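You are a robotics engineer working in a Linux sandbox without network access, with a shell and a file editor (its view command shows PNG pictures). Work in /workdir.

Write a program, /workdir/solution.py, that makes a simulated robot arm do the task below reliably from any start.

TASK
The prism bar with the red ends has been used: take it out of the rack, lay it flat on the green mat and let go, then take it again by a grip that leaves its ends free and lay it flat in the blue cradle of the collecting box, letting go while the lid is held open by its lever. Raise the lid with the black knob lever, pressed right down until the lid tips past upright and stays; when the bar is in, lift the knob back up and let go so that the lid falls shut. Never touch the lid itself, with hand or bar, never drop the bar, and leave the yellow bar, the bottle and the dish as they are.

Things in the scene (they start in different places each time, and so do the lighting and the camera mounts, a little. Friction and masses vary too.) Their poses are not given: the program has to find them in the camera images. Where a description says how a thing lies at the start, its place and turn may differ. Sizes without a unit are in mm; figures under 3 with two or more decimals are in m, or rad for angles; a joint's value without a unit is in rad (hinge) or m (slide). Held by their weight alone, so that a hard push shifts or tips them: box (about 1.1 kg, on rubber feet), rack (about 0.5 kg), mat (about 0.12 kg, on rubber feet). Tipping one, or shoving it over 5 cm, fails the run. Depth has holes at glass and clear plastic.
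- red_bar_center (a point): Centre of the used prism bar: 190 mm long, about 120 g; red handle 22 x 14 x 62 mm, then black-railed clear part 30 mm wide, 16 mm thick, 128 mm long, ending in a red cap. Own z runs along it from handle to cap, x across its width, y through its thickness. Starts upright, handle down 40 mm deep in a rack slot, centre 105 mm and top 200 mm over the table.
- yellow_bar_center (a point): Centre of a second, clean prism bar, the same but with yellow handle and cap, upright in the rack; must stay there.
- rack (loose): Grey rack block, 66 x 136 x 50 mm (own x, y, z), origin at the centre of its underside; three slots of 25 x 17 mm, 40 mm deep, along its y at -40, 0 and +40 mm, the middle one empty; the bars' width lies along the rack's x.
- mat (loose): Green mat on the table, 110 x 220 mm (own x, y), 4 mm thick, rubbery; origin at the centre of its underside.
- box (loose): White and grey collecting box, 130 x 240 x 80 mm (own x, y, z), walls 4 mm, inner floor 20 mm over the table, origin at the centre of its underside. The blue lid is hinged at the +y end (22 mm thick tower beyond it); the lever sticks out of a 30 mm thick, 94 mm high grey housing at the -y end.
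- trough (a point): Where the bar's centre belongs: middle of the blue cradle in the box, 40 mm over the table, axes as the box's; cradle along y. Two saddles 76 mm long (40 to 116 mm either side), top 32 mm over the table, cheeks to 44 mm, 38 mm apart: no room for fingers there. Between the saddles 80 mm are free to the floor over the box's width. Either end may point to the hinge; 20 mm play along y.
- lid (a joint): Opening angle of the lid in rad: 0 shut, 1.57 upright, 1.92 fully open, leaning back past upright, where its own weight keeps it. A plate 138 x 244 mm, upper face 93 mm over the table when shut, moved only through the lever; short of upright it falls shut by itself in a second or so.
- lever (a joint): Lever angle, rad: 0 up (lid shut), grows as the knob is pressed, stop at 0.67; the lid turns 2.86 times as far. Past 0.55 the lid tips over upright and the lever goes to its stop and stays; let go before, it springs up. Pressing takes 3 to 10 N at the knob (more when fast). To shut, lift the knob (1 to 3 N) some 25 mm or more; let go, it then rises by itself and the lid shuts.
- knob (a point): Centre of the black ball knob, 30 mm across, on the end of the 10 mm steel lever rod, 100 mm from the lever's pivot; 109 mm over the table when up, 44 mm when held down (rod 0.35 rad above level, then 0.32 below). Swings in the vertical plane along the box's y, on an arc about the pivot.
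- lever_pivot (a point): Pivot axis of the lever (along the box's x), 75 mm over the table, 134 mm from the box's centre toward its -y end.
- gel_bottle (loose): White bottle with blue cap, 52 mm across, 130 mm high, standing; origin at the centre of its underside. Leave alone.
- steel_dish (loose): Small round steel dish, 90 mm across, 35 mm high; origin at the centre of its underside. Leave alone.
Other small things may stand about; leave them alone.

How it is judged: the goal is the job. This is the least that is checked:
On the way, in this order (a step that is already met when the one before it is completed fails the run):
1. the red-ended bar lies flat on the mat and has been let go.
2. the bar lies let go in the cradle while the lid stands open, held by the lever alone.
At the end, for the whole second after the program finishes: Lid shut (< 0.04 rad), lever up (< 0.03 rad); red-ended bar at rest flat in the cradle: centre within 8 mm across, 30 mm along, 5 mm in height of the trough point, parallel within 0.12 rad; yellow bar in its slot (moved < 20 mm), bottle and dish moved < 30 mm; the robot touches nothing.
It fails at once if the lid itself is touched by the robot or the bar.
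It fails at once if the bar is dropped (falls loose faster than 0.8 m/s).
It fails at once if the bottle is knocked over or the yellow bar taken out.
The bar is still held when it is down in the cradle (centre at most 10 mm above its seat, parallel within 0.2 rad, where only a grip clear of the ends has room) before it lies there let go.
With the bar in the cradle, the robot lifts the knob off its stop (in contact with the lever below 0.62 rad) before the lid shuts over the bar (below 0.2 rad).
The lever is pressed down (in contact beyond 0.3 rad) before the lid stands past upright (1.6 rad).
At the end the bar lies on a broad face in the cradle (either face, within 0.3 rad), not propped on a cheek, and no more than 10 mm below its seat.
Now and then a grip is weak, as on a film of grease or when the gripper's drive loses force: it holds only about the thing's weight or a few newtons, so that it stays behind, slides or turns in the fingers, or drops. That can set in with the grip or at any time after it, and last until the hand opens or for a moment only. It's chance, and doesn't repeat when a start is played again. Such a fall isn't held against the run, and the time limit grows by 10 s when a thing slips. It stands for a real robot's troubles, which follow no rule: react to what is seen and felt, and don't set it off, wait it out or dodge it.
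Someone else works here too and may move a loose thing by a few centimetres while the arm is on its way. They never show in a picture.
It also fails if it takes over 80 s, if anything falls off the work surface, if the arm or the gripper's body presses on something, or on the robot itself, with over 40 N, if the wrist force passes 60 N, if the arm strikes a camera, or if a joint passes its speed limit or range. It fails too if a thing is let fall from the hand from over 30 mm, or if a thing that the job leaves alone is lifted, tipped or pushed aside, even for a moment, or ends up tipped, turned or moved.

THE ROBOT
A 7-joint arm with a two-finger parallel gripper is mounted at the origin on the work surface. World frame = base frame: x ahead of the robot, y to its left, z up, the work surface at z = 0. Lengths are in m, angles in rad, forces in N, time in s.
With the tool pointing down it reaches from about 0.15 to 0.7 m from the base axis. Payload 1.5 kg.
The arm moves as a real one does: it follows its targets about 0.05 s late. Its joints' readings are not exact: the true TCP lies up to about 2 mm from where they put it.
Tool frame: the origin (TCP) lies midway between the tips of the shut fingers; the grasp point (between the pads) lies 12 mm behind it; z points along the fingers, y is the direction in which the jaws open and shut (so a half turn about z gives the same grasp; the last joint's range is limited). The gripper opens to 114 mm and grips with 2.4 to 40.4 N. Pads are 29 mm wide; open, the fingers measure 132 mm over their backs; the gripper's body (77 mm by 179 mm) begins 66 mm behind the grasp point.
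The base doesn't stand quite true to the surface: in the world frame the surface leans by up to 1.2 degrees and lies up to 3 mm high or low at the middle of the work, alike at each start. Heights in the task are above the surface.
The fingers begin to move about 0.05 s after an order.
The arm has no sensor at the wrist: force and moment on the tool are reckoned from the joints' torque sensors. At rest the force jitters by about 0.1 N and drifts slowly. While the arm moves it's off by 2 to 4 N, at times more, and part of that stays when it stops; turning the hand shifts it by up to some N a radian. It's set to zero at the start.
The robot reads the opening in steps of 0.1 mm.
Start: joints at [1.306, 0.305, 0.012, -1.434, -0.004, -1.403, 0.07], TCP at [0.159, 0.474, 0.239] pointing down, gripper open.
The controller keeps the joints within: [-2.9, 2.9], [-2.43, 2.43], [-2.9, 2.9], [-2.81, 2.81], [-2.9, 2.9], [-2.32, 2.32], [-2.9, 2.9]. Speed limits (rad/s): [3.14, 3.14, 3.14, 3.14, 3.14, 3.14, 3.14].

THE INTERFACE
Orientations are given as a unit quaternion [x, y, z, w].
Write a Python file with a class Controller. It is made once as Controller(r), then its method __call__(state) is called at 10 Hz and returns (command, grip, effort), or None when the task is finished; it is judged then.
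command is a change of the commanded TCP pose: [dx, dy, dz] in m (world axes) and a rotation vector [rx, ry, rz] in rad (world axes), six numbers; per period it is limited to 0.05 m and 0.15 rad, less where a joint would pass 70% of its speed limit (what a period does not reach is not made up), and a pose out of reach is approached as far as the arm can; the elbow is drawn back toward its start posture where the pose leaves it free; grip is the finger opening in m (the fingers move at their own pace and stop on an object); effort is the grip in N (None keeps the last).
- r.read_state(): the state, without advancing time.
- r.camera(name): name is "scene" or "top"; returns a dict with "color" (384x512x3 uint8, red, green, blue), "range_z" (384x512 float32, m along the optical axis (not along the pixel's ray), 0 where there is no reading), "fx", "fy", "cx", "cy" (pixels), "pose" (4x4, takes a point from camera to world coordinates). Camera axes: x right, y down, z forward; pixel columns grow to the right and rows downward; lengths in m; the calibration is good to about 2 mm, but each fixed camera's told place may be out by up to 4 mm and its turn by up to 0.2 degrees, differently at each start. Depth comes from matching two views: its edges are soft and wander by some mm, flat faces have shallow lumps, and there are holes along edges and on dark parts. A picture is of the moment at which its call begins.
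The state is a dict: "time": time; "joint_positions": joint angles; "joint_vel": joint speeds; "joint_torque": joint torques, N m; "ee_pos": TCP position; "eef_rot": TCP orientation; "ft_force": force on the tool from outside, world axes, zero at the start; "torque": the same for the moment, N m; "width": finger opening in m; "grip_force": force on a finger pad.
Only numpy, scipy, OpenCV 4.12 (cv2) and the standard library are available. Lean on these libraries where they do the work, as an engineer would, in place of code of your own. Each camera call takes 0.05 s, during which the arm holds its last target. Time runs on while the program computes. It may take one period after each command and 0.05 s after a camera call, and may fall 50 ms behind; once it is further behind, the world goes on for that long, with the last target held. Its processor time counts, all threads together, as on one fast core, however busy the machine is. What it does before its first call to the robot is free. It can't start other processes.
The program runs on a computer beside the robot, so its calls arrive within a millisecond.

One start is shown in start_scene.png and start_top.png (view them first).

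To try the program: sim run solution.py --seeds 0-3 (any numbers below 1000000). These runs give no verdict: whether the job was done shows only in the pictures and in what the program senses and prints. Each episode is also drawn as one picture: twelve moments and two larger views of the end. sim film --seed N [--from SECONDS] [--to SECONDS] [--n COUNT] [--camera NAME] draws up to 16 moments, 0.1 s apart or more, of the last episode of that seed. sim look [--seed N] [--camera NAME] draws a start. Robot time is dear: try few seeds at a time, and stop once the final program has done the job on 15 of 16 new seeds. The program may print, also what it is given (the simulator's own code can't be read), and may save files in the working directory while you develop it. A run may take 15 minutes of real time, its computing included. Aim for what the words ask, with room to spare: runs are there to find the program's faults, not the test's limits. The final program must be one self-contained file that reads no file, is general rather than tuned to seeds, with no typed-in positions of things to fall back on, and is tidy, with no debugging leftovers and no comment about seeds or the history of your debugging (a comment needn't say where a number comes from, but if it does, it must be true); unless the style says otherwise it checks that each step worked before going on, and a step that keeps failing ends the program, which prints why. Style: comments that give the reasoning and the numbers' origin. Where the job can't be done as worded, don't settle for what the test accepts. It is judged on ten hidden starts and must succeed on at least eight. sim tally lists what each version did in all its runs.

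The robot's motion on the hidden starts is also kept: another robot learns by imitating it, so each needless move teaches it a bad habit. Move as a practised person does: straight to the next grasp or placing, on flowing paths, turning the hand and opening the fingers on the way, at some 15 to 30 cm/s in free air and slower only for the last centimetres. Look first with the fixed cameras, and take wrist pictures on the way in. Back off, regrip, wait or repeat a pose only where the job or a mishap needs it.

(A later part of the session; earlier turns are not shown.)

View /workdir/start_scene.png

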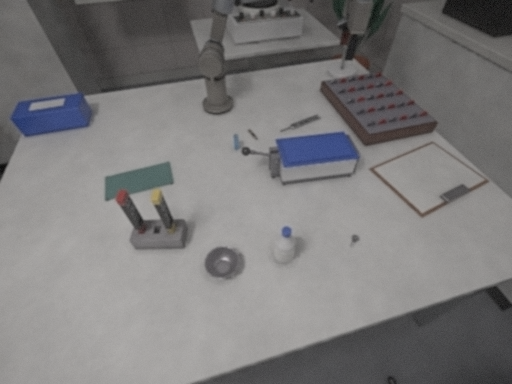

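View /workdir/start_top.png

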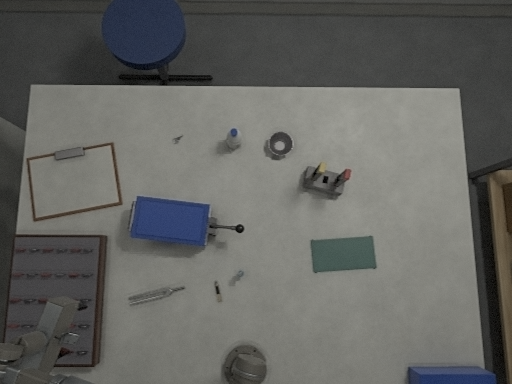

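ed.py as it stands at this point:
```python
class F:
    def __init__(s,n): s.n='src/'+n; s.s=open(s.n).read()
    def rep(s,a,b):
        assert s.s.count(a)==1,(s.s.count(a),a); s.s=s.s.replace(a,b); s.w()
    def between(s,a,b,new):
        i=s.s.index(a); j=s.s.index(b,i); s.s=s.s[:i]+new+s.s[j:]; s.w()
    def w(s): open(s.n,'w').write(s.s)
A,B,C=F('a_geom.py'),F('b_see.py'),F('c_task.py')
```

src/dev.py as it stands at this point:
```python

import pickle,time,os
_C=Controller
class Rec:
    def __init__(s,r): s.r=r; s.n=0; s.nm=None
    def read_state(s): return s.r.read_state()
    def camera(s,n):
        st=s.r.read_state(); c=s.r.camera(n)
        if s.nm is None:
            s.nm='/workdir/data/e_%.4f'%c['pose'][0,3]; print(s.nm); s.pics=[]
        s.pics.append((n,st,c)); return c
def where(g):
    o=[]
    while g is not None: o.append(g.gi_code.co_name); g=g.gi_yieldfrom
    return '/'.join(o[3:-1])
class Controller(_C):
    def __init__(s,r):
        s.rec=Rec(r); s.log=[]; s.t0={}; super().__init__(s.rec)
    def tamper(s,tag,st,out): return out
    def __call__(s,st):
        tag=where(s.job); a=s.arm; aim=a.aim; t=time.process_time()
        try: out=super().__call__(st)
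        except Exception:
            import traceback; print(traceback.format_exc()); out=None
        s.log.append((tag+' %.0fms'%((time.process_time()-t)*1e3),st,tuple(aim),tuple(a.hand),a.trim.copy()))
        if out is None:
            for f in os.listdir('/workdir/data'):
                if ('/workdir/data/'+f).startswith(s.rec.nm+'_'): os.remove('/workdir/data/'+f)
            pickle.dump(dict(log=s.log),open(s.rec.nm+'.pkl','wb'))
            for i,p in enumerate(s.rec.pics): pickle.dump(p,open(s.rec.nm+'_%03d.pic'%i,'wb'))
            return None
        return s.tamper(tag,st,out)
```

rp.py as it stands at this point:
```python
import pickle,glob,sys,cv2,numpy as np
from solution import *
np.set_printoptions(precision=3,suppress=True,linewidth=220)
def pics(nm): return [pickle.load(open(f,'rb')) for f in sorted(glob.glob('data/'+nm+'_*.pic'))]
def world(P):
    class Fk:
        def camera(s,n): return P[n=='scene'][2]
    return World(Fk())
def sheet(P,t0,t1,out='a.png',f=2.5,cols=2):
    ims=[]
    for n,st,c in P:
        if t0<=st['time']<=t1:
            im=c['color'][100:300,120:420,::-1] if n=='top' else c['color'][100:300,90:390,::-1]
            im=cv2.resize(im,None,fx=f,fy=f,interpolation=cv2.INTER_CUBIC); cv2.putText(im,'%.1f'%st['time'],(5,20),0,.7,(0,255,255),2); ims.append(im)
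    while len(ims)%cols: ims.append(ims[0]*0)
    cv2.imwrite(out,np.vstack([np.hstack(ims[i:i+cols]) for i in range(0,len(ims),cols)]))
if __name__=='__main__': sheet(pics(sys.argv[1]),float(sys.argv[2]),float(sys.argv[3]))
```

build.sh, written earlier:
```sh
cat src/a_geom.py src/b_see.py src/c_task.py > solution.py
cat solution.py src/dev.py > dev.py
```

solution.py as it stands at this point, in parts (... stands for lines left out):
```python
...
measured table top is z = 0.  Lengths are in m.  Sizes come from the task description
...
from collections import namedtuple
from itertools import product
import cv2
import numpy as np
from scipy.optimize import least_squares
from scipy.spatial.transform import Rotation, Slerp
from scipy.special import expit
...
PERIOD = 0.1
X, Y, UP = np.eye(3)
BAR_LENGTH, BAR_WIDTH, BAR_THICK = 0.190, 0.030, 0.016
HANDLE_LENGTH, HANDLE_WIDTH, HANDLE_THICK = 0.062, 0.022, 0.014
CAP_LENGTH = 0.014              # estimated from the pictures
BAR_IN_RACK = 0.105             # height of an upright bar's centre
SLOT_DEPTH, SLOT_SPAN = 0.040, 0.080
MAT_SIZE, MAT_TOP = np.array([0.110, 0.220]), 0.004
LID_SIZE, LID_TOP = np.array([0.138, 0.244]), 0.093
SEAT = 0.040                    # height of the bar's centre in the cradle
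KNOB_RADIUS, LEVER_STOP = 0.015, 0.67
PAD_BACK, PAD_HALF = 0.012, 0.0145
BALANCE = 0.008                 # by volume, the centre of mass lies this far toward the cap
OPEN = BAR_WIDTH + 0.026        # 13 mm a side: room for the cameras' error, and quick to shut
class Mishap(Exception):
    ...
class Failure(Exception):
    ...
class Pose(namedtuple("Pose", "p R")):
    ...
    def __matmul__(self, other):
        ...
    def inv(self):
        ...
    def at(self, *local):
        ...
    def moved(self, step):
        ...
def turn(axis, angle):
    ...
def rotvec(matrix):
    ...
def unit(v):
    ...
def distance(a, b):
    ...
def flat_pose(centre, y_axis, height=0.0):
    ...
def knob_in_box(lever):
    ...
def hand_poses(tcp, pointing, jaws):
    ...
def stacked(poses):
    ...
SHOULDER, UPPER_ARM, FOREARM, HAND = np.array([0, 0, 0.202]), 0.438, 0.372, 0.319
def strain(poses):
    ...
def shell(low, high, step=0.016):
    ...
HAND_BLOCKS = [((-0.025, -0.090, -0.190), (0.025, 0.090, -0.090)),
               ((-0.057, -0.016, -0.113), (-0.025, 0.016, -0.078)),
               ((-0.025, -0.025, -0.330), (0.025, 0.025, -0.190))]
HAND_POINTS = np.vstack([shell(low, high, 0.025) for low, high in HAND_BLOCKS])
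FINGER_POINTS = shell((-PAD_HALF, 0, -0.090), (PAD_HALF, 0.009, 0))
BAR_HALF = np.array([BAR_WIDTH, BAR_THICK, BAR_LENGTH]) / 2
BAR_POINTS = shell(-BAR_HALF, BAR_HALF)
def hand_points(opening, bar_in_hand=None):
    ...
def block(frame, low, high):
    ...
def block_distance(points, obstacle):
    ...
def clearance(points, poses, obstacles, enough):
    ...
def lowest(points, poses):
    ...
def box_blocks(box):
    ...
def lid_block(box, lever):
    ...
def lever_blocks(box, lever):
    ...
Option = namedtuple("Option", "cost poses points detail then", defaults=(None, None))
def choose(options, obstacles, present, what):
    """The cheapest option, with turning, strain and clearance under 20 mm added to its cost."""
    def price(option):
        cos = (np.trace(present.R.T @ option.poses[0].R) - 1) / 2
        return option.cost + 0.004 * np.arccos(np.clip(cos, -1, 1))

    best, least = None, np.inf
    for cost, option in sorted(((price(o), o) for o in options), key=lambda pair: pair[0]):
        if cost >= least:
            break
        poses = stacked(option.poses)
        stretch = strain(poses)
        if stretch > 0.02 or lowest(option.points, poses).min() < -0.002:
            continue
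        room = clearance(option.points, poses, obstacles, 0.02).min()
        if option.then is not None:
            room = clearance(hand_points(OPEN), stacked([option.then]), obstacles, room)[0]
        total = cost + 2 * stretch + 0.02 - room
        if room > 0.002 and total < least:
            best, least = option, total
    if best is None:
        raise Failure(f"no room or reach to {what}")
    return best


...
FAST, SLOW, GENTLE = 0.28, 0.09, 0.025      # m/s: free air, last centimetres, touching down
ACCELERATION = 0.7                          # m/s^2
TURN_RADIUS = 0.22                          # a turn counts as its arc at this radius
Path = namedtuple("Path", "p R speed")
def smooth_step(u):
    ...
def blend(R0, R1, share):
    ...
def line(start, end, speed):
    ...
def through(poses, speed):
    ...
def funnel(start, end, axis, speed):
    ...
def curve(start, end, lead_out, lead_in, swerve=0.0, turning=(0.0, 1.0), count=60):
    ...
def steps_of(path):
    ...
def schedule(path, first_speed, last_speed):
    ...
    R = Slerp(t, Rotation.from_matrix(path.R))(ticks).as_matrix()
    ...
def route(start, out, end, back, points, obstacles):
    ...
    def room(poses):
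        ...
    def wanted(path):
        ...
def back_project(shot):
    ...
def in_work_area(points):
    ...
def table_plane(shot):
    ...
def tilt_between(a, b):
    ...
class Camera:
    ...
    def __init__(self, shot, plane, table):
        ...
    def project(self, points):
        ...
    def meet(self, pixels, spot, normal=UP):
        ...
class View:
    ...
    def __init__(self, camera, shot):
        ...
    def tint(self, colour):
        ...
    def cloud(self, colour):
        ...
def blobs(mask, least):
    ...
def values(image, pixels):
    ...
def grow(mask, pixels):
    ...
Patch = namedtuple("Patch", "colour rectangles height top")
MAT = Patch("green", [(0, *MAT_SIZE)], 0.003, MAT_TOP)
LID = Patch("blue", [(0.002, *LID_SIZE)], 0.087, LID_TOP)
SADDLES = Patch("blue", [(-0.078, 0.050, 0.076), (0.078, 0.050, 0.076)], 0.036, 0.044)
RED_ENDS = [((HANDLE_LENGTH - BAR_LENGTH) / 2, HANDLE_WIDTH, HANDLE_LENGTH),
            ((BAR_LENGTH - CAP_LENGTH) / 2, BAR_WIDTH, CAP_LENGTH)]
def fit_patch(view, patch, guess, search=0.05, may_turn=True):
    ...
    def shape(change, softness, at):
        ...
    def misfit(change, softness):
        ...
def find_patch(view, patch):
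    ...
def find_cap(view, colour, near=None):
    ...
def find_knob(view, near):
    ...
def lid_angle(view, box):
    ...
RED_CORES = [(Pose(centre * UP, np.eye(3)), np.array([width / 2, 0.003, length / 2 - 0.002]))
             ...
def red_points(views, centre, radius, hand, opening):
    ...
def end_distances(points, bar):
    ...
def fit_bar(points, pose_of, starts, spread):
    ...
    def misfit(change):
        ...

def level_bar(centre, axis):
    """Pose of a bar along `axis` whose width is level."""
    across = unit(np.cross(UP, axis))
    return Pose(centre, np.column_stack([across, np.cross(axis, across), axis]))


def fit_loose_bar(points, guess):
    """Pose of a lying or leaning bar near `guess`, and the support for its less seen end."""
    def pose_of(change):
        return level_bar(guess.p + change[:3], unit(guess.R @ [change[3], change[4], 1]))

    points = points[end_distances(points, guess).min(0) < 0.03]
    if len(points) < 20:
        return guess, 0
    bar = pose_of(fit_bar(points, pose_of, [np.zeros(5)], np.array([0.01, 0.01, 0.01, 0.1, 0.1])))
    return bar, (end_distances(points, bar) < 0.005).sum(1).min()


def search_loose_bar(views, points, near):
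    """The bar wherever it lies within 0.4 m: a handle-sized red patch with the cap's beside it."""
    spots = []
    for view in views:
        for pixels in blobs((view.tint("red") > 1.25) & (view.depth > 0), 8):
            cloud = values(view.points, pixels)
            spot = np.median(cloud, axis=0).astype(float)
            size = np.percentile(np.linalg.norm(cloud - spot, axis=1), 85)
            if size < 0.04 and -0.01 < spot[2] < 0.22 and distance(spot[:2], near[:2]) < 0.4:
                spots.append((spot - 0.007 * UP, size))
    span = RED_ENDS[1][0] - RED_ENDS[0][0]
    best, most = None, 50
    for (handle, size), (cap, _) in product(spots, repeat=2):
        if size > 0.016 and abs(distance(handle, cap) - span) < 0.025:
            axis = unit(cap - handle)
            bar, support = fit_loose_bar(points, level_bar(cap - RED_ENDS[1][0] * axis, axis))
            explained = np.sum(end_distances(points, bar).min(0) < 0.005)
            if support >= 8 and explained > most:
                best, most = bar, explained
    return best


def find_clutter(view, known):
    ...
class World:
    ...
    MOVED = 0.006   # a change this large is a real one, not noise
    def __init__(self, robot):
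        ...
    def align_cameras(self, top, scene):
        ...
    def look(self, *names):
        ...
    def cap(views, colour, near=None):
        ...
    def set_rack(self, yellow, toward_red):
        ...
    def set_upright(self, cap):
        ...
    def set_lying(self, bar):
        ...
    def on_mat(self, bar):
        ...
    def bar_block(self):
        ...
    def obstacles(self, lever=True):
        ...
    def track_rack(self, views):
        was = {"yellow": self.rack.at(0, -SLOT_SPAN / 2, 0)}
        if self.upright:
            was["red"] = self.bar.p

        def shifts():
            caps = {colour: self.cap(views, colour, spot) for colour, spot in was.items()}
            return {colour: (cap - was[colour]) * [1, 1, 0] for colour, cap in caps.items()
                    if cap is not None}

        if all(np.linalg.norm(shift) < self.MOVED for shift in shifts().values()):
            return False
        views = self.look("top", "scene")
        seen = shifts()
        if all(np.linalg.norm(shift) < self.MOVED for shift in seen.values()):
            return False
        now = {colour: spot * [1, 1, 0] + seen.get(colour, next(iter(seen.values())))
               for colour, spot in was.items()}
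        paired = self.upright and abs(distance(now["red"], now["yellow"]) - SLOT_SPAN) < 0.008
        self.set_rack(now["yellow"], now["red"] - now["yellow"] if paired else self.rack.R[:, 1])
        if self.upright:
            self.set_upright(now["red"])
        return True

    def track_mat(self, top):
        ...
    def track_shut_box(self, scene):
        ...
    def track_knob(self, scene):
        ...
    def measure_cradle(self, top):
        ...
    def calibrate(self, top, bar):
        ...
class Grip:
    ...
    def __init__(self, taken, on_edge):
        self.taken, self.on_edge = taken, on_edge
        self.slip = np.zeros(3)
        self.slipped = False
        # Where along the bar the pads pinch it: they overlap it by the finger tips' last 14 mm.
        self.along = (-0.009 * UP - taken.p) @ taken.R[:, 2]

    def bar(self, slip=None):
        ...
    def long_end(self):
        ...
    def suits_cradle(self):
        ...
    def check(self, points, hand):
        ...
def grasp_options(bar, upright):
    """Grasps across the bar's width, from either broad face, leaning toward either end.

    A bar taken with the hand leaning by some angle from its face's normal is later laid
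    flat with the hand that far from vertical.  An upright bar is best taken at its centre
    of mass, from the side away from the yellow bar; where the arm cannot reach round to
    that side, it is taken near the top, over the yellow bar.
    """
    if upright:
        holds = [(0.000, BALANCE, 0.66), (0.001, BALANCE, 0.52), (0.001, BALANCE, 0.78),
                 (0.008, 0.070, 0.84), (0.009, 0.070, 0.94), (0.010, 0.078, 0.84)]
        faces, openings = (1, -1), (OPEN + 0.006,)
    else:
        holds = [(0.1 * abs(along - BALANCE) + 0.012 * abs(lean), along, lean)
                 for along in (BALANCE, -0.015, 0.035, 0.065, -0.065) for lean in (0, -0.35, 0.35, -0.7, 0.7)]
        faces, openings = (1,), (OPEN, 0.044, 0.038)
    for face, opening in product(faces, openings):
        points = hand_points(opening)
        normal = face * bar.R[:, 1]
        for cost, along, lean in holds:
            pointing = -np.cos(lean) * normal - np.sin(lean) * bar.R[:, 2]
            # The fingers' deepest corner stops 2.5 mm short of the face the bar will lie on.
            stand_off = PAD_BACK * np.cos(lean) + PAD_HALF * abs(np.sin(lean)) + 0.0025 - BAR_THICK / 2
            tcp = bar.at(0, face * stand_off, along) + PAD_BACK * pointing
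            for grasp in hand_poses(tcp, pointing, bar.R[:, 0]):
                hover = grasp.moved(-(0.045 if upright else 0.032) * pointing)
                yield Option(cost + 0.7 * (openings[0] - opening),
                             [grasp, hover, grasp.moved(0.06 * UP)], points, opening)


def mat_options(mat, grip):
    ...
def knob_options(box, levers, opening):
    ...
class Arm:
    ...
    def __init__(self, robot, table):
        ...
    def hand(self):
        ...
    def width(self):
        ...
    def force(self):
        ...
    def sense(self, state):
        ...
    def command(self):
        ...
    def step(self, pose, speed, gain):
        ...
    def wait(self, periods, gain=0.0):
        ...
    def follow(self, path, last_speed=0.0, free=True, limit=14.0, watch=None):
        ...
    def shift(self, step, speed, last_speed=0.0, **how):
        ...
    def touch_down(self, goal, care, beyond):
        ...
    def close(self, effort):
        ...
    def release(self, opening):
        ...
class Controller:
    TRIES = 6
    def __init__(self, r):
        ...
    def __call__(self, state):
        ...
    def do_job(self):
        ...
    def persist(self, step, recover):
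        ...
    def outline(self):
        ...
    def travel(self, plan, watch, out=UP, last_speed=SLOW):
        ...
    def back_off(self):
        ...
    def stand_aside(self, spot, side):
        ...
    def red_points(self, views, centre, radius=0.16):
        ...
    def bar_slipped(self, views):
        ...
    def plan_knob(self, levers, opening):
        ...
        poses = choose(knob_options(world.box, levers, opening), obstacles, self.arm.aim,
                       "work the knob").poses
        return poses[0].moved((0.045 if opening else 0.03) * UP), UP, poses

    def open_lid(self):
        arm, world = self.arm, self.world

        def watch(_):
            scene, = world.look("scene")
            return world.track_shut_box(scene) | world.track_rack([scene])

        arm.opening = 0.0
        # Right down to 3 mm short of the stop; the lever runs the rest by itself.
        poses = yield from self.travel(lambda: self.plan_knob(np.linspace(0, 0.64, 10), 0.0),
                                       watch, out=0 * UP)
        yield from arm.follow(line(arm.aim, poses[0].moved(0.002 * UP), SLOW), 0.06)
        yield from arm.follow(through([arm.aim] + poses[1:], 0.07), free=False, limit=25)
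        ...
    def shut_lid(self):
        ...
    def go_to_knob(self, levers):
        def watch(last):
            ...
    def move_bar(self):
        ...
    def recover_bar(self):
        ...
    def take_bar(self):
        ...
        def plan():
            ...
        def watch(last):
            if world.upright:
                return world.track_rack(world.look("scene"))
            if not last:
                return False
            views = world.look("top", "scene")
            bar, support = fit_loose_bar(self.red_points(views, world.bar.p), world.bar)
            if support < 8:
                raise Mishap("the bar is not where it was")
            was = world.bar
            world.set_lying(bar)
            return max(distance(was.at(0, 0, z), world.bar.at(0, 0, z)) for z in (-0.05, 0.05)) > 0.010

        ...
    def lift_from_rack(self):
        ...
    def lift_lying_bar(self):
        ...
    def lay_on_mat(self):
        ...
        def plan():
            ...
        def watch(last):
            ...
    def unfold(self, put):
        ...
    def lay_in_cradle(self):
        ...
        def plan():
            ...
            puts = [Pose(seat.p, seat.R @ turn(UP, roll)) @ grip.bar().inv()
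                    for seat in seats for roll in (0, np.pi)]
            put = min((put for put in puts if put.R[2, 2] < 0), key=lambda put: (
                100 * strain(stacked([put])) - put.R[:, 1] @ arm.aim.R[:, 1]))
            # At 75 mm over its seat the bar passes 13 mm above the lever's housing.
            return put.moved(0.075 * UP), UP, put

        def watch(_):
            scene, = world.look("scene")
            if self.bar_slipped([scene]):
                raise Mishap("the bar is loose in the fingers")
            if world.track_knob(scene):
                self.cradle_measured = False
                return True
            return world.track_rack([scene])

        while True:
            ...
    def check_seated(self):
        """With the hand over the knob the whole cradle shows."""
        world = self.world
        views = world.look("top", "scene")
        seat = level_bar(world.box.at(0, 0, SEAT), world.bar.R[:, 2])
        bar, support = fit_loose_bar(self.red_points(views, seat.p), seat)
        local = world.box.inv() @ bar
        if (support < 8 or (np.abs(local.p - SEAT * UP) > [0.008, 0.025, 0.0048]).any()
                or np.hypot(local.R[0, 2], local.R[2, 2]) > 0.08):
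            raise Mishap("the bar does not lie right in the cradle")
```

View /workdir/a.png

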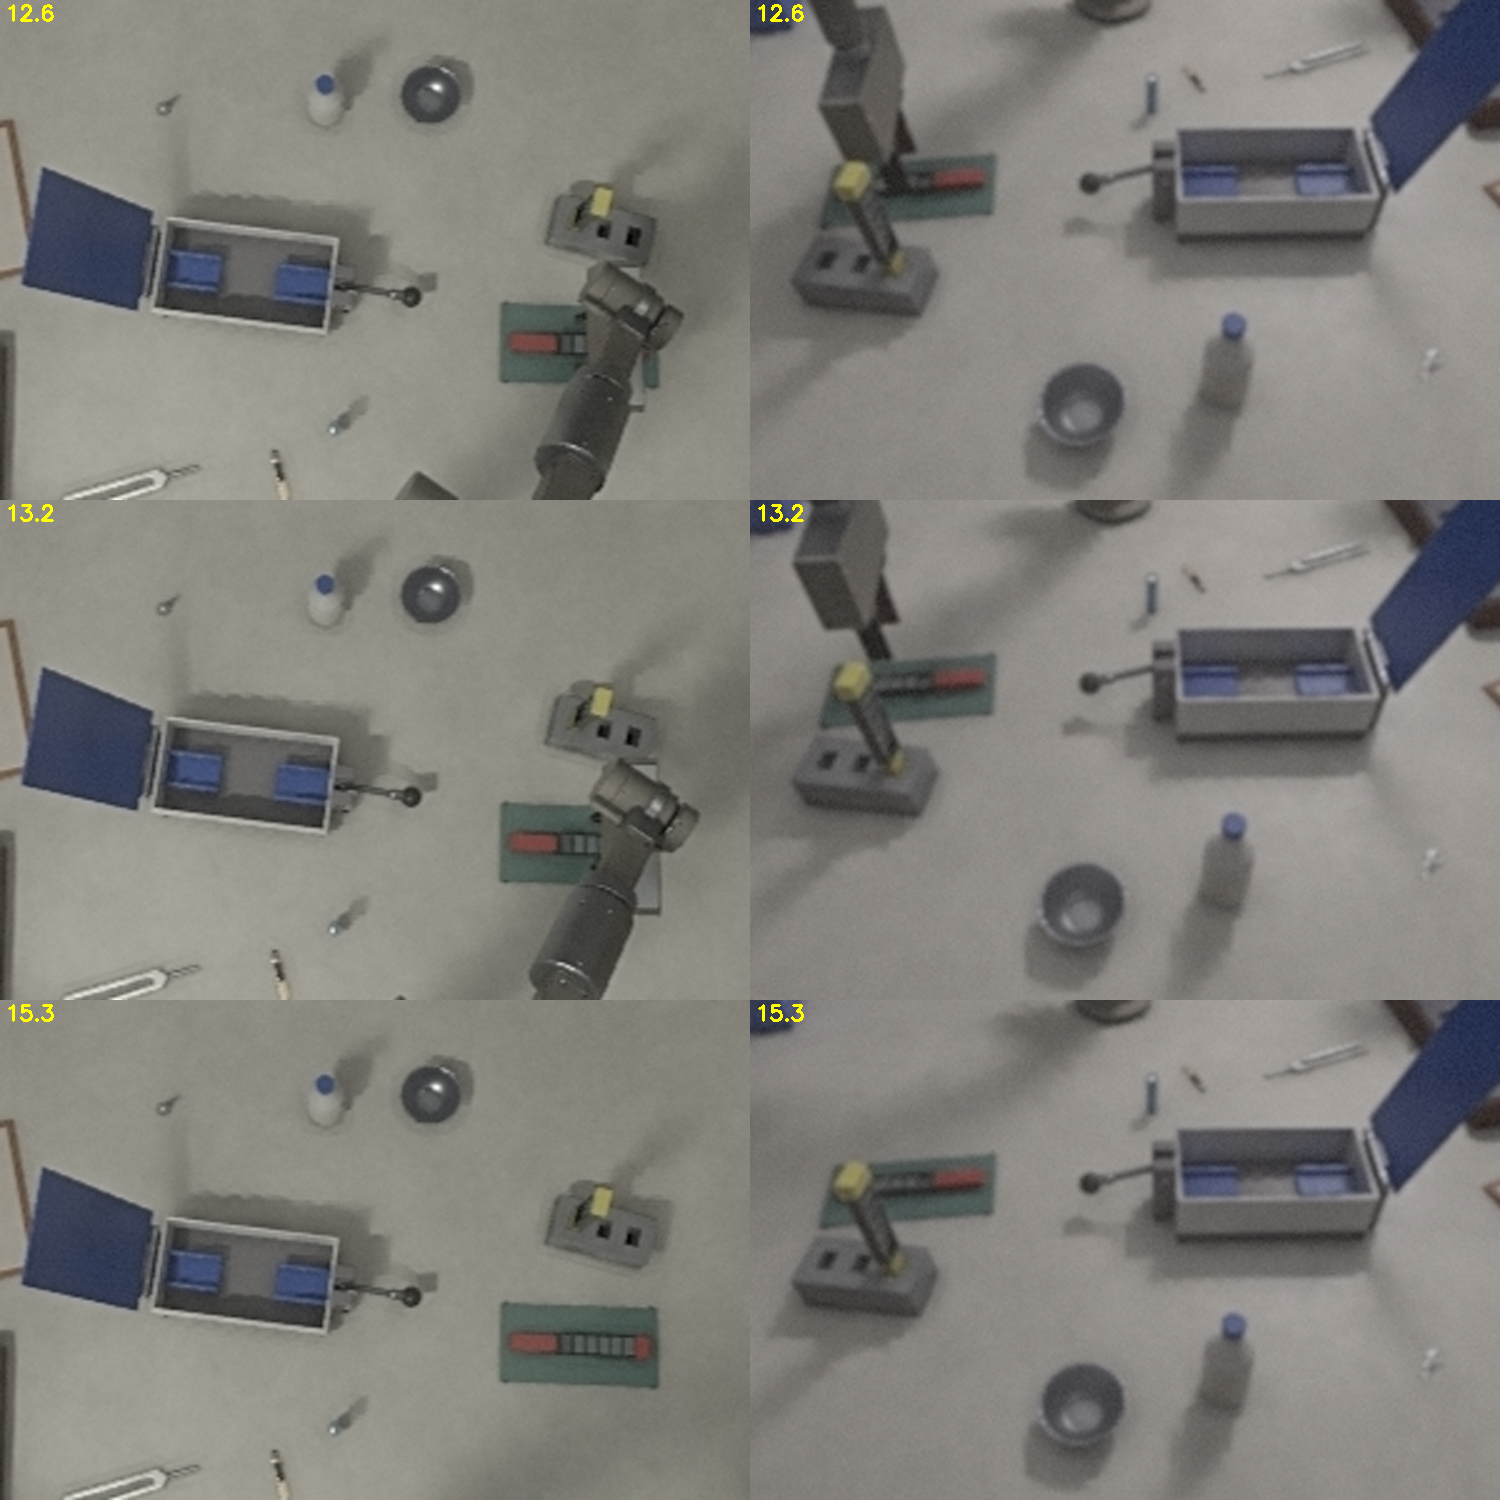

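```bash
cd /workdir; python3 - <<'E'
from ed import *
B.between("def fit_loose_bar","def search_loose_bar",'''def fit_loose_bar(points, guess):
    """Pose of a lying or leaning bar near `guess`, or None if the red points don't bear it out.

    One end alone shows where the bar is but hardly how it is turned; then the turn is kept.
    """
    def pose_of(change):
        return level_bar(guess.p + change[:3], unit(guess.R @ [change[3], change[4], 1]))

    near = end_distances(points, guess) < 0.04
    points = points[near.any(0)]
    if len(points) < 20:
        return None
    give = 0.1 if near.sum(1).min() >= 12 else 0.002
    bar = pose_of(fit_bar(points, pose_of, [np.zeros(5)], np.array([0.01, 0.01, 0.01, give, give])))
    return bar if np.mean(end_distances(points, bar).min(0) < 0.006) > 0.6 else None


''')
B.between("            bar, support = fit_loose_bar","    return best",'''            bar = fit_loose_bar(points, level_bar(cap - RED_ENDS[1][0] * axis, axis))
            if bar is not None:
                support = (end_distances(points, bar) < 0.005).sum(1)
                if support.min() >= 8 and support.sum() > most:
                    best, most = bar, support.sum()
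''')
C.rep('''bar, support = fit_loose_bar(self.red_points(views, world.bar.p), world.bar)
            if support < 8:''','''bar = fit_loose_bar(self.red_points(views, world.bar.p), world.bar)
            if bar is None:''')
C.between("        bar, support = fit_loose_bar(self.red_points(views, seat.p)","            raise Mishap(\"the bar does not lie",'''        bar = fit_loose_bar(self.red_points(views, seat.p), seat)
        if bar is None:
            raise Mishap("the bar is not in the cradle")
        local = world.box.inv() @ bar
        if ((np.abs(local.p - SEAT * UP) > [0.008, 0.025, 0.0048]).any()
                or np.hypot(local.R[0, 2], local.R[2, 2]) > 0.08):
''')
C.rep("stops 2.5 mm short of the face the bar will lie on.","stops 4 mm short of the face the bar will lie on,\n            # as much as the table's height may be out.")
C.rep("+ 0.0025 - BAR","+ 0.004 - BAR")
C.rep("the finger tips' last 14 mm","the finger tips' last 12 mm"); C.rep("(-0.009 * UP - taken.p)","(-0.008 * UP - taken.p)")
C.rep('''        def watch(_):
            scene, = world.look("scene")
            return world.track_shut''','''        def watch(_):
            if distance(arm.aim.p, world.box.at(*knob_in_box(0))) > 0.3:
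                return False
            scene, = world.look("scene")
            return world.track_shut''')
B.between("        if all(np.linalg.norm(shift) < self.MOVED for shift in shifts()","        now =",'''        def still():
            return all(np.linalg.norm(shift) < self.MOVED for shift in seen.values())

        seen = shifts()
        if not still() or (self.upright and not seen):
            views = self.look("top", "scene")
            seen = shifts()
        if still():
            return False
''')
E
sh build.sh; sim run dev.py --seeds 10,14-20
```

```text
seed 10: ran (23.07 s, 0.07 s of it while the program computed)
  peaks (forces smoothed over 0.04 s; joint_speed as a share of its limit): {'wrist_N': 10.83, 'joint_speed': 0.54}
  printed:
    /workdir/data/e_0.3217
    Done: the bar is in the cradle and the lid is shut.
seed 14: ran (23.62 s, 0.07 s of it while the program computed)
  peaks (forces smoothed over 0.04 s; joint_speed as a share of its limit): {'wrist_N': 6.81, 'joint_speed': 0.53}
  printed:
    /workdir/data/e_0.3552
    Done: the bar is in the cradle and the lid is shut.
seed 15: ran (23.75 s, 0.1 s of it while the program computed)
  peaks (forces smoothed over 0.04 s; joint_speed as a share of its limit): {'wrist_N': 9.16, 'joint_speed': 0.52}
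  printed:
    /workdir/data/e_0.3540
    Done: the bar is in the cradle and the lid is shut.
seed 16: ran (23.62 s, 0.07 s of it while the program computed)
  peaks (forces smoothed over 0.04 s; joint_speed as a share of its limit): {'wrist_N': 8.28, 'joint_speed': 0.5}; upsets: ['mat was moved 20 mm at 6.6 s']
  printed:
    /workdir/data/e_0.3160
    Done: the bar is in the cradle and the lid is shut.
seed 17: ran (23.11 s, 0.11 s of it while the program computed)
  peaks (forces smoothed over 0.04 s; joint_speed as a share of its limit): {'wrist_N': 9.1, 'joint_speed': 0.53}
  printed:
    /workdir/data/e_0.3307
    Done: the bar is in the cradle and the lid is shut.
seed 18: ran (27.17 s, 0.12 s of it while the program computed)
  peaks (forces smoothed over 0.04 s; joint_speed as a share of its limit): {'wrist_N': 8.41, 'joint_speed': 0.7}; upsets: ['mat was moved 35 mm at 9.4 s']
  printed:
    /workdir/data/e_0.3558
    11.1 s: the bar has slid 2 mm and swung -0.19 rad in the fingers
    11.1 s, move_bar: the bar is loose in the fingers
    Done: the bar is in the cradle and the lid is shut.
seed 19: ran (22.99 s, 0.09 s of it while the program computed)
  peaks (forces smoothed over 0.04 s; joint_speed as a share of its limit): {'wrist_N': 8.83, 'joint_speed': 0.55}
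  printed:
    /workdir/data/e_0.3455
    Done: the bar is in the cradle and the lid is shut.
seed 20: ran (23.07 s, 0.07 s of it while the program computed)
  peaks (forces smoothed over 0.04 s; joint_speed as a share of its limit): {'wrist_N': 8.07, 'joint_speed': 0.52}; upsets: ['mat was moved 26 mm at 6.3 s']
  printed:
    /workdir/data/e_0.3242
    Done: the bar is in the cradle and the lid is shut.
seed 10 drawn, picture: /workdir/pics/film_44_10.png
seed 14 drawn, picture: /workdir/pics/film_44_14.png
seed 15 drawn, picture: /workdir/pics/film_44_15.png
seed 16 drawn, picture: /workdir/pics/film_44_16.png
seed 17 drawn, picture: /workdir/pics/film_44_17.png
seed 18 drawn, picture: /workdir/pics/film_44_18.png
seed 19 drawn, picture: /workdir/pics/film_44_19.png
seed 20 drawn, picture: /workdir/pics/film_44_20.png
8 run
```

```bash
cd /workdir; cat > replay.py <<'E'
from rp import *
import solution as S
class Rb:
    def __init__(s,P): s.P=P; s.t=0; s.used=set()
    def read_state(s): return s.P[1][1]
    def camera(s,n):
        k=min((i for i,p in enumerate(s.P) if p[0]==n),key=lambda i:abs(s.P[i][1]['time']-s.t-.02)); return s.P[k][2]
oc=Grip.check
def check(s,points,hand):
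    if len(points)>=15:
        p=(points-hand.p)@hand.R; p[:,1]=0; d=end_distances(p,s.bar())
        sl=fit_bar(p,s.bar,[s.slip],np.array([0.02,0.002,0.3]))
        print('   chk %.1f n=%d ends=%s frac=%.2f fit=%s'%(rb.t,len(p),(d<.012).sum(1),np.mean(d.min(0)<.007),sl*[1e3,1e3,1]))
    else: print('   chk %.1f none'%rb.t)
    return oc(s,points,hand)
Grip.check=check
ol=S.fit_loose_bar
def fl(p,g):
    b=ol(p,g); print('   loose %.1f'%rb.t,None if b is None else ((g.inv()@b).p*1e3,(g.inv()@b).R[:2,2])); return b
S.fit_loose_bar=fl
ocal=World.calibrate
def cal(s,t,b):
    o=s.box.p.copy(); ocal(s,t,b); print('   calib',(s.box.p-o)*1e3)
World.calibrate=cal
ok=S.find_knob
def fk(v,n):
    k=ok(v,n); print('   knob %.1f'%rb.t,None if k is None else (k-n)*1e3); return k
S.find_knob=fk
for nm in sys.argv[1:]:
    print(nm); rb=Rb(pics(nm)); c=Controller(rb)
    for l in pickle.load(open('data/'+nm+'.pkl','rb'))['log']:
        rb.t=l[1]['time']
        if c(l[1]) is None: break
E
python3 replay.py e_0.3558 e_0.3217 e_0.3552 e_0.3540 e_0.3160 e_0.3307 e_0.3455 e_0.3242; python3 rp.py e_0.3558 8.5 13
```

View /workdir/a.png

```text
e_0.3558
   chk 8.1 n=130 ends=[ 15 103] frac=0.85 fit=[ 4.755 -0.523 -0.011]
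   chk 8.8 n=103 ends=[43 60] frac=1.00 fit=[ 0.83   0.137 -0.007]
   chk 9.4 n=129 ends=[115  12] frac=0.92 fit=[ 1.435  1.898 -0.015]
   chk 10.4 n=230 ends=[178  35] frac=0.77 fit=[ 1.724  3.91  -0.034]
   chk 11.1 n=232 ends=[ 0 32] frac=0.12 fit=[ 1.975  4.46  -0.191]
11.1 s: the bar has slid 2 mm and swung -0.19 rad in the fingers
11.1 s, move_bar: the bar is loose in the fingers
   chk 12.9 n=307 ends=[223  46] frac=0.83 fit=[ 2.989  7.139 -0.154]
   loose 16.5 (array([1.363, 1.311, 2.461]), array([-0.024,  0.013]))
   calib [-2.612  0.299  0.   ]
   chk 18.2 n=136 ends=[96 39] frac=0.98 fit=[-2.119  2.048 -0.006]
   knob 18.2 None
   chk 18.9 n=37 ends=[ 7 29] frac=0.95 fit=[-3.234  1.426 -0.027]
   knob 18.9 None
   chk 19.8 n=96 ends=[94  1] frac=0.98 fit=[-1.743  0.305  0.014]
   knob 19.8 None
   knob 22.6 None
   loose 23.2 (array([-0.628, -0.113, -2.928]), array([0.002, 0.017]))
Done: the bar is in the cradle and the lid is shut.
e_0.3217
   chk 8.2 n=120 ends=[72 41] frac=0.93 fit=[-1.669 -0.911  0.021]
   chk 8.9 none
   chk 9.5 n=78 ends=[78  0] frac=0.97 fit=[ 0.     0.154 -0.041]
   chk 10.2 n=261 ends=[160  33] frac=0.49 fit=[-1.049  3.831 -0.061]
   loose 12.3 (array([-0.94 ,  1.216,  0.113]), array([-0.,  0.]))
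   calib [-0.352  0.021  0.   ]
   chk 14.0 n=145 ends=[123  20] frac=0.98 fit=[-2.74   2.154 -0.014]
   knob 14.0 None
   chk 14.7 n=129 ends=[111  16] frac=0.97 fit=[-3.463  2.069 -0.012]
   knob 14.7 None
   chk 15.6 n=140 ends=[99 37] frac=0.92 fit=[-5.047  2.913 -0.016]
   knob 15.6 None
   knob 18.5 None
   loose 19.1 (array([-0.157,  0.572, -4.835]), array([-0.023,  0.022]))
Done: the bar is in the cradle and the lid is shut.
e_0.3552
   chk 8.2 n=213 ends=[ 57 130] frac=0.81 fit=[ 2.28  -0.431  0.006]
   chk 8.9 n=145 ends=[60 76] frac=0.86 fit=[-2.334 -0.264 -0.013]
   chk 9.5 n=146 ends=[119  17] frac=0.86 fit=[-1.929  2.728 -0.017]
   chk 10.4 n=342 ends=[228  31] frac=0.57 fit=[-0.753  3.724 -0.048]
   loose 12.5 (array([-3.345,  1.506, -2.986]), array([0.031, 0.012]))
   calib [-0.691 -0.016  0.   ]
   chk 14.2 n=199 ends=[120  58] frac=0.83 fit=[-1.471  0.642 -0.014]
   knob 14.2 None
   chk 14.9 n=173 ends=[116  53] frac=0.94 fit=[-3.702  1.458 -0.011]
   knob 14.9 None
   chk 15.5 n=114 ends=[39 73] frac=0.89 fit=[-3.625  1.925  0.002]
   knob 15.5 None
   chk 16.3 n=104 ends=[ 0 93] frac=0.77 fit=[-2.829  0.059 -0.018]
   knob 16.3 None
   knob 19.0 None
   loose 19.7 (array([ 1.111, -0.151, -1.375]), array([0.001, 0.012]))
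Done: the bar is in the cradle and the lid is shut.
e_0.3540
   chk 8.2 n=201 ends=[134  41] frac=0.85 fit=[-1.089 -0.878  0.007]
   chk 8.9 n=81 ends=[67  8] frac=0.90 fit=[ 1.854 -0.45   0.008]
   chk 9.6 n=222 ends=[194   0] frac=0.84 fit=[ 2.975 -0.777 -0.027]
   chk 10.4 n=329 ends=[255  21] frac=0.74 fit=[ 1.602  0.312 -0.036]
   loose 12.6 (array([-3.697,  0.953, -1.538]), array([0.016, 0.009]))
   calib [ 0.668 -0.113  0.   ]
   chk 14.3 n=216 ends=[160  45] frac=0.88 fit=[ 1.194  1.537 -0.011]
   knob 14.3 None
   chk 15.0 n=220 ends=[148  58] frac=0.90 fit=[ 0.273  1.344 -0.005]
   knob 15.0 None
   chk 15.7 n=207 ends=[154  49] frac=0.97 fit=[ 0.699  1.67  -0.004]
   knob 15.7 None
   chk 16.4 n=232 ends=[114  79] frac=0.74 fit=[-3.729  1.037 -0.009]
   knob 16.4 None
   knob 19.1 None
   loose 19.8 (array([-0.291,  0.269, -1.899]), array([-0.002,  0.013]))
Done: the bar is in the cradle and the lid is shut.
e_0.3160
   chk 8.1 n=224 ends=[ 51 139] frac=0.80 fit=[ 3.763  0.476 -0.007]
   chk 8.8 n=107 ends=[21 86] frac=0.94 fit=[ 0.645  0.039 -0.006]
   chk 9.4 n=139 ends=[115  21] frac=0.94 fit=[ 2.309  0.814 -0.004]
   chk 10.3 n=332 ends=[258  36] frac=0.73 fit=[ 4.678  2.556 -0.019]
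   loose 12.5 (array([-2.685,  1.31 ,  2.562]), array([-0.008,  0.016]))
   calib [ 1.61  -0.061  0.   ]
   chk 14.2 n=107 ends=[49 55] frac=0.94 fit=[-0.732  2.433 -0.011]
   knob 14.2 None
   chk 14.9 n=168 ends=[112  54] frac=0.95 fit=[-3.088  1.848 -0.003]
   knob 14.9 None
   chk 15.5 n=203 ends=[127  65] frac=0.87 fit=[-4.041  1.478 -0.005]
   knob 15.5 None
   chk 16.3 n=169 ends=[45 93] frac=0.66 fit=[-5.715  1.521  0.001]
   knob 16.3 None
   knob 19.0 None
   loose 19.7 (array([ 0.698,  0.61 , -3.192]), array([-0.003,  0.006]))
Done: the bar is in the cradle and the lid is shut.
e_0.3307
   chk 8.0 n=210 ends=[ 46 153] frac=0.89 fit=[ 3.307 -0.683 -0.002]
   chk 8.7 n=181 ends=[116  42] frac=0.86 fit=[2.69  0.258 0.015]
   chk 9.4 n=154 ends=[139   5] frac=0.90 fit=[ 1.401 -0.531 -0.016]
   chk 10.2 n=292 ends=[226  33] frac=0.79 fit=[ 0.914  2.003 -0.024]
   loose 12.4 (array([-2.611,  1.681, -1.015]), array([0.004, 0.019]))
   calib [ 1.771 -0.132  0.   ]
   chk 14.2 n=189 ends=[130  44] frac=0.92 fit=[-0.182  1.365 -0.018]
   knob 14.2 None
   chk 14.8 n=213 ends=[155  50] frac=0.93 fit=[-1.835  0.964 -0.013]
   knob 14.8 None
   chk 15.8 n=154 ends=[50 86] frac=0.77 fit=[-4.151  0.984 -0.002]
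   knob 15.8 None
   knob 18.5 None
   loose 19.2 (array([-0.15 ,  0.585, -1.958]), array([-0.008,  0.021]))
Done: the bar is in the cradle and the lid is shut.
e_0.3455
   chk 7.7 n=190 ends=[ 37 137] frac=0.90 fit=[ 3.215 -1.37  -0.007]
   chk 8.4 n=96 ends=[48 29] frac=0.74 fit=[1.463 0.768 0.003]
   chk 9.1 n=120 ends=[115   1] frac=0.94 fit=[ 3.879 -0.147 -0.014]
   chk 9.8 n=295 ends=[212  26] frac=0.67 fit=[ 1.349  2.229 -0.037]
   loose 12.0 (array([ 0.085,  2.462, -1.997]), array([0.007, 0.022]))
   calib [-0.774  0.073  0.   ]
   chk 13.8 n=168 ends=[113  47] frac=0.95 fit=[1.906 1.421 0.002]
   knob 13.8 None
   chk 14.4 n=156 ends=[108  48] frac=0.99 fit=[0.303 1.8   0.   ]
   knob 14.4 None
   chk 15.1 n=144 ends=[109  35] frac=1.00 fit=[-0.193  2.273 -0.004]
   knob 15.1 None
   chk 15.6 n=168 ends=[109  58] frac=0.92 fit=[-3.476  2.184 -0.002]
   knob 15.6 None
   knob 18.4 None
   loose 19.0 (array([-4.091,  1.109, -1.598]), array([-0.008,  0.02 ]))
Done: the bar is in the cradle and the lid is shut.
e_0.3242
   chk 7.7 n=213 ends=[ 40 157] frac=0.88 fit=[ 3.324  0.14  -0.017]
   chk 8.4 n=140 ends=[ 37 101] frac=0.97 fit=[ 0.129  1.946 -0.008]
   chk 9.1 n=220 ends=[127  91] frac=0.93 fit=[-0.81   4.046 -0.01 ]
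   chk 9.9 n=228 ends=[220   4] frac=0.96 fit=[-0.083  3.207 -0.004]
   loose 12.0 (array([-0.456,  1.937, -0.733]), array([0.008, 0.017]))
   calib [-2.65  -0.016  0.   ]
   chk 13.8 n=165 ends=[115  50] frac=0.98 fit=[-0.476  1.125 -0.015]
   knob 13.8 None
   chk 14.4 n=162 ends=[114  48] frac=0.98 fit=[-2.079  1.666 -0.009]
   knob 14.4 None
   chk 15.1 n=173 ends=[111  59] frac=0.95 fit=[-2.688  1.03  -0.005]
   knob 15.1 None
   chk 15.7 n=174 ends=[82 67] frac=0.72 fit=[-2.686  1.017  0.009]
   knob 15.7 None
   knob 18.5 None
   loose 19.1 (array([-2.297,  0.542, -0.667]), array([0.008, 0.022]))
Done: the bar is in the cradle and the lid is shut.
```

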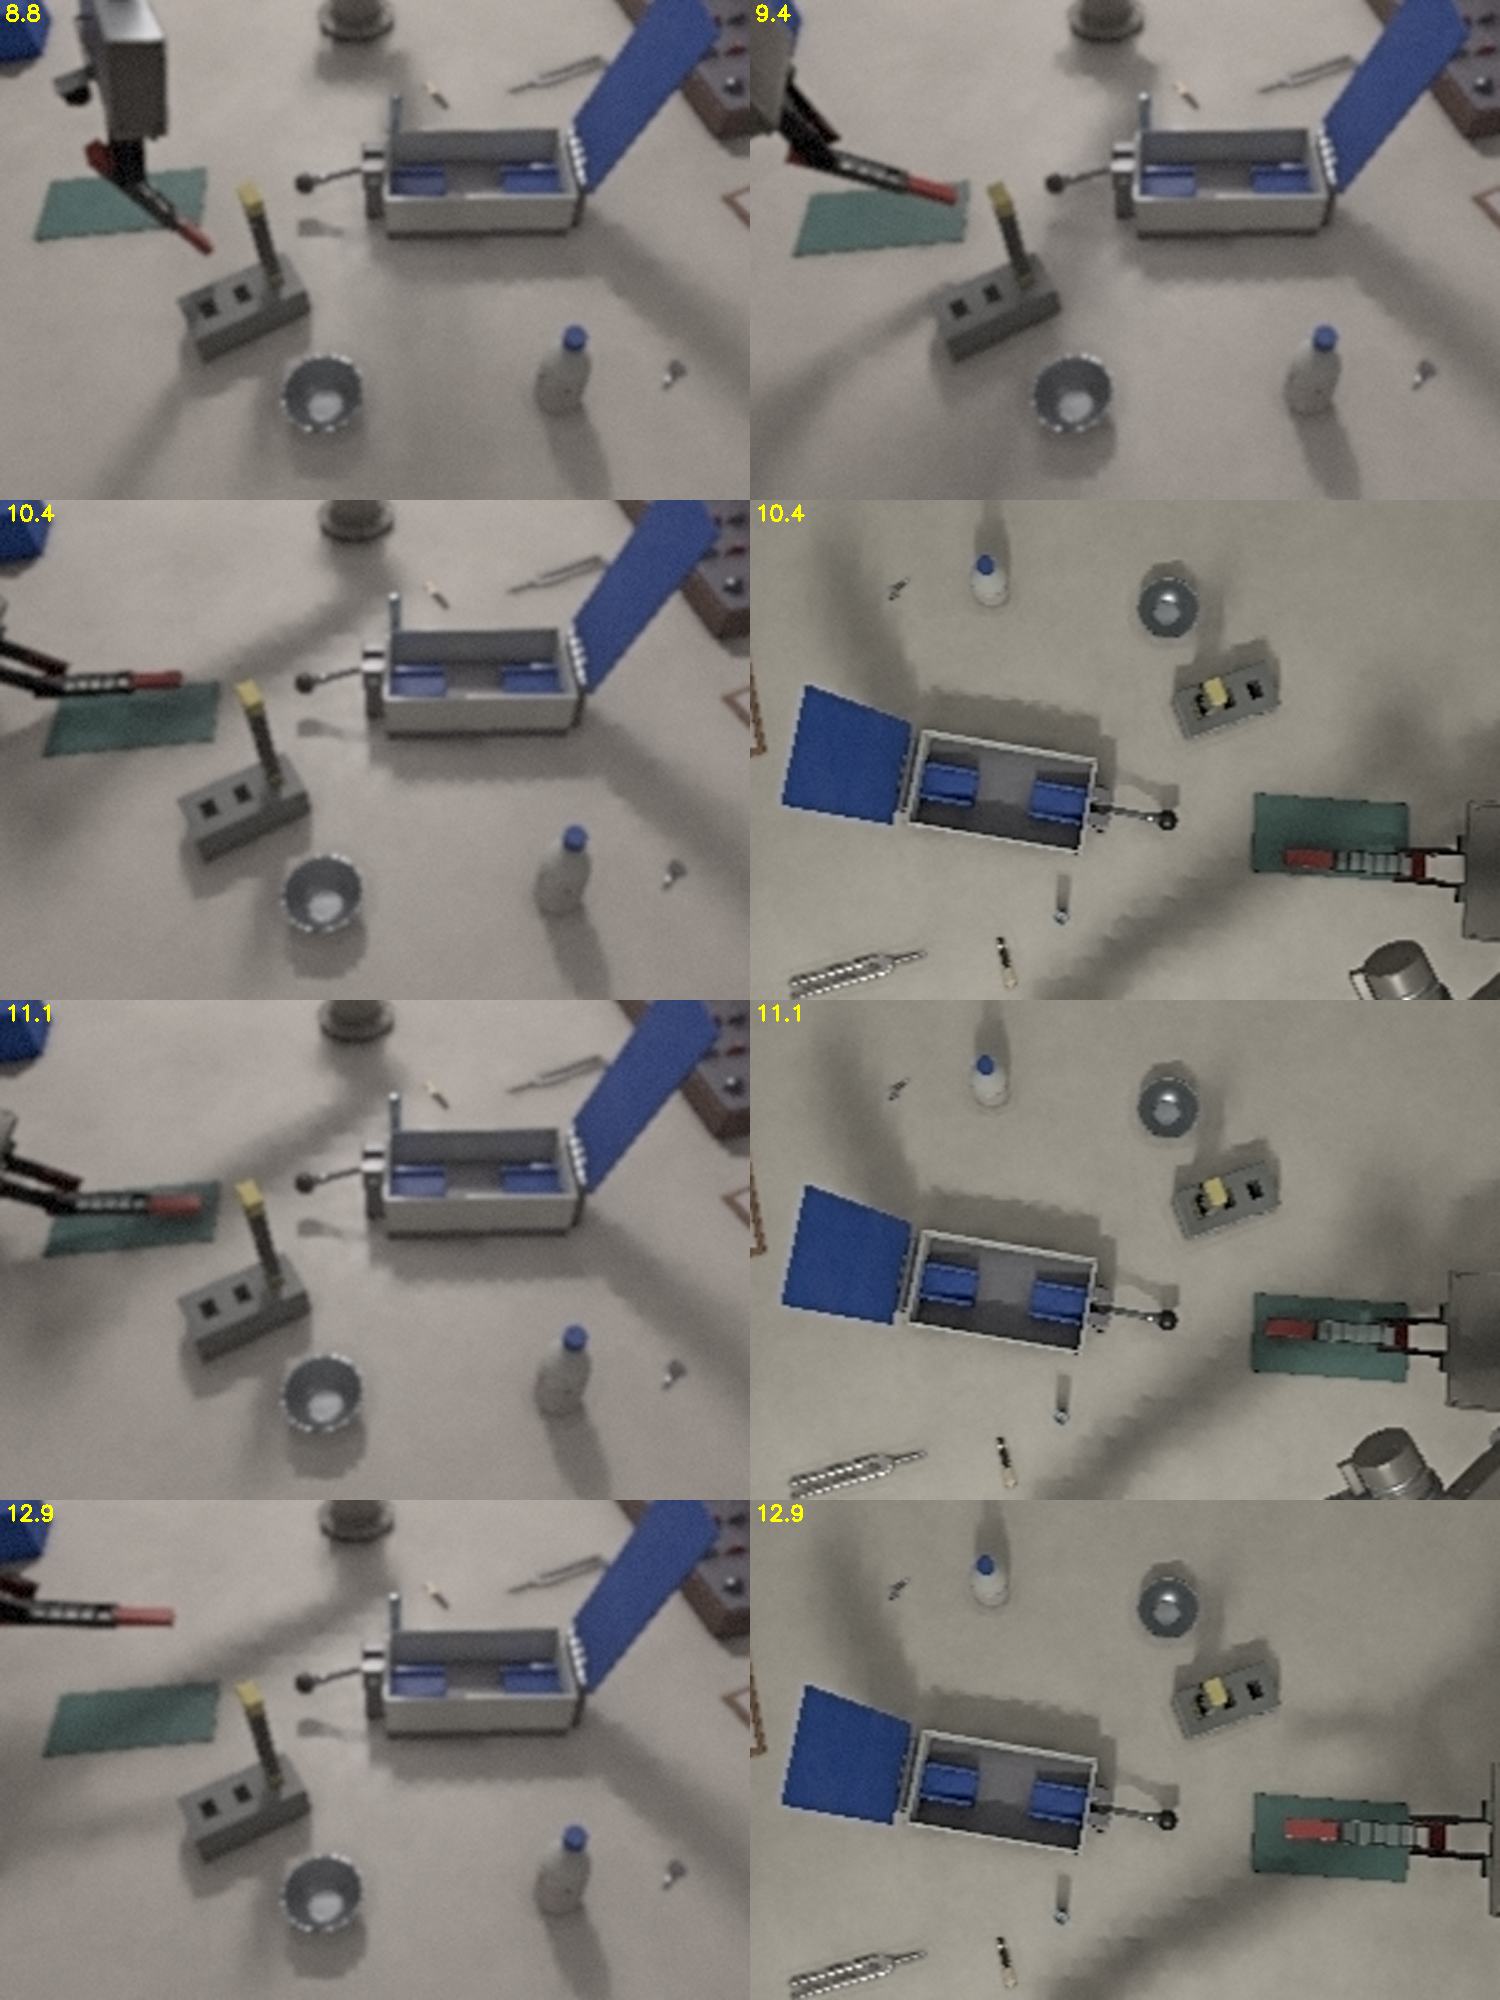

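```bash
cd /workdir; cat > t6.py <<'E'
from rp import *
rows=[]
for nm in 'e_0.3558 e_0.3217 e_0.3552 e_0.3540 e_0.3160 e_0.3307 e_0.3455 e_0.3242 e_0.3494'.split():
    P=pics(nm); w=world(P); near=w.box.at(*knob_in_box(.67)); r=[];o=[]
    for n,st,c in P:
        if n=='scene' and 12<st['time']<21:
            v=View(w.cameras[n],c); u,x=v.camera.project(near)[0].astype(int); W=np.s_[x-14:x+14,u-14:u+14]
            k=find_knob(v,near); o.append('-' if k is None else '%.0f,%.0f'%tuple((k-near)[:2]*1e3))
            if len(r)<4: r.append(np.hstack([cv2.cvtColor(np.clip(v.light[W]*255,0,255).astype(np.uint8),cv2.COLOR_GRAY2BGR),np.dstack([(v.light[W]<.45)*255,(v.height[W]>.014)*128,(v.height[W]<-.5)*255]).astype(np.uint8)]))
    print(nm,o,v.camera.project(near+.015*Y)[0]-v.camera.project(near)[0]); rows.append(np.hstack(r))
cv2.imwrite('a.png',cv2.resize(np.vstack(rows),None,fx=5,fy=5,interpolation=0))
E
python3 t6.py
```

View /workdir/a.png

```text
e_0.3558 ['-', '-', '-', '-', '-'] [ 4.456 -0.678]
e_0.3217 ['-', '-', '-', '-', '-', '-'] [ 4.686 -0.6  ]
e_0.3552 ['-', '-', '-', '-', '-', '-', '-'] [ 5.21  -1.004]
e_0.3540 ['-', '-', '-', '-', '-', '-', '-'] [ 4.881 -1.04 ]
e_0.3160 ['-', '-', '-', '-', '-', '-', '-'] [ 4.988 -0.981]
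e_0.3307 ['-', '-', '-', '-', '-', '-'] [ 5.21  -1.022]
e_0.3455 ['-', '-', '-', '-', '-', '-', '-'] [ 4.269 -0.687]
e_0.3242 ['-', '-', '-', '-', '-', '-', '-'] [ 4.614 -1.012]
e_0.3494 ['-', '-', '-', '-', '2,0', '-', '-'] [ 5.16  -1.099]
```

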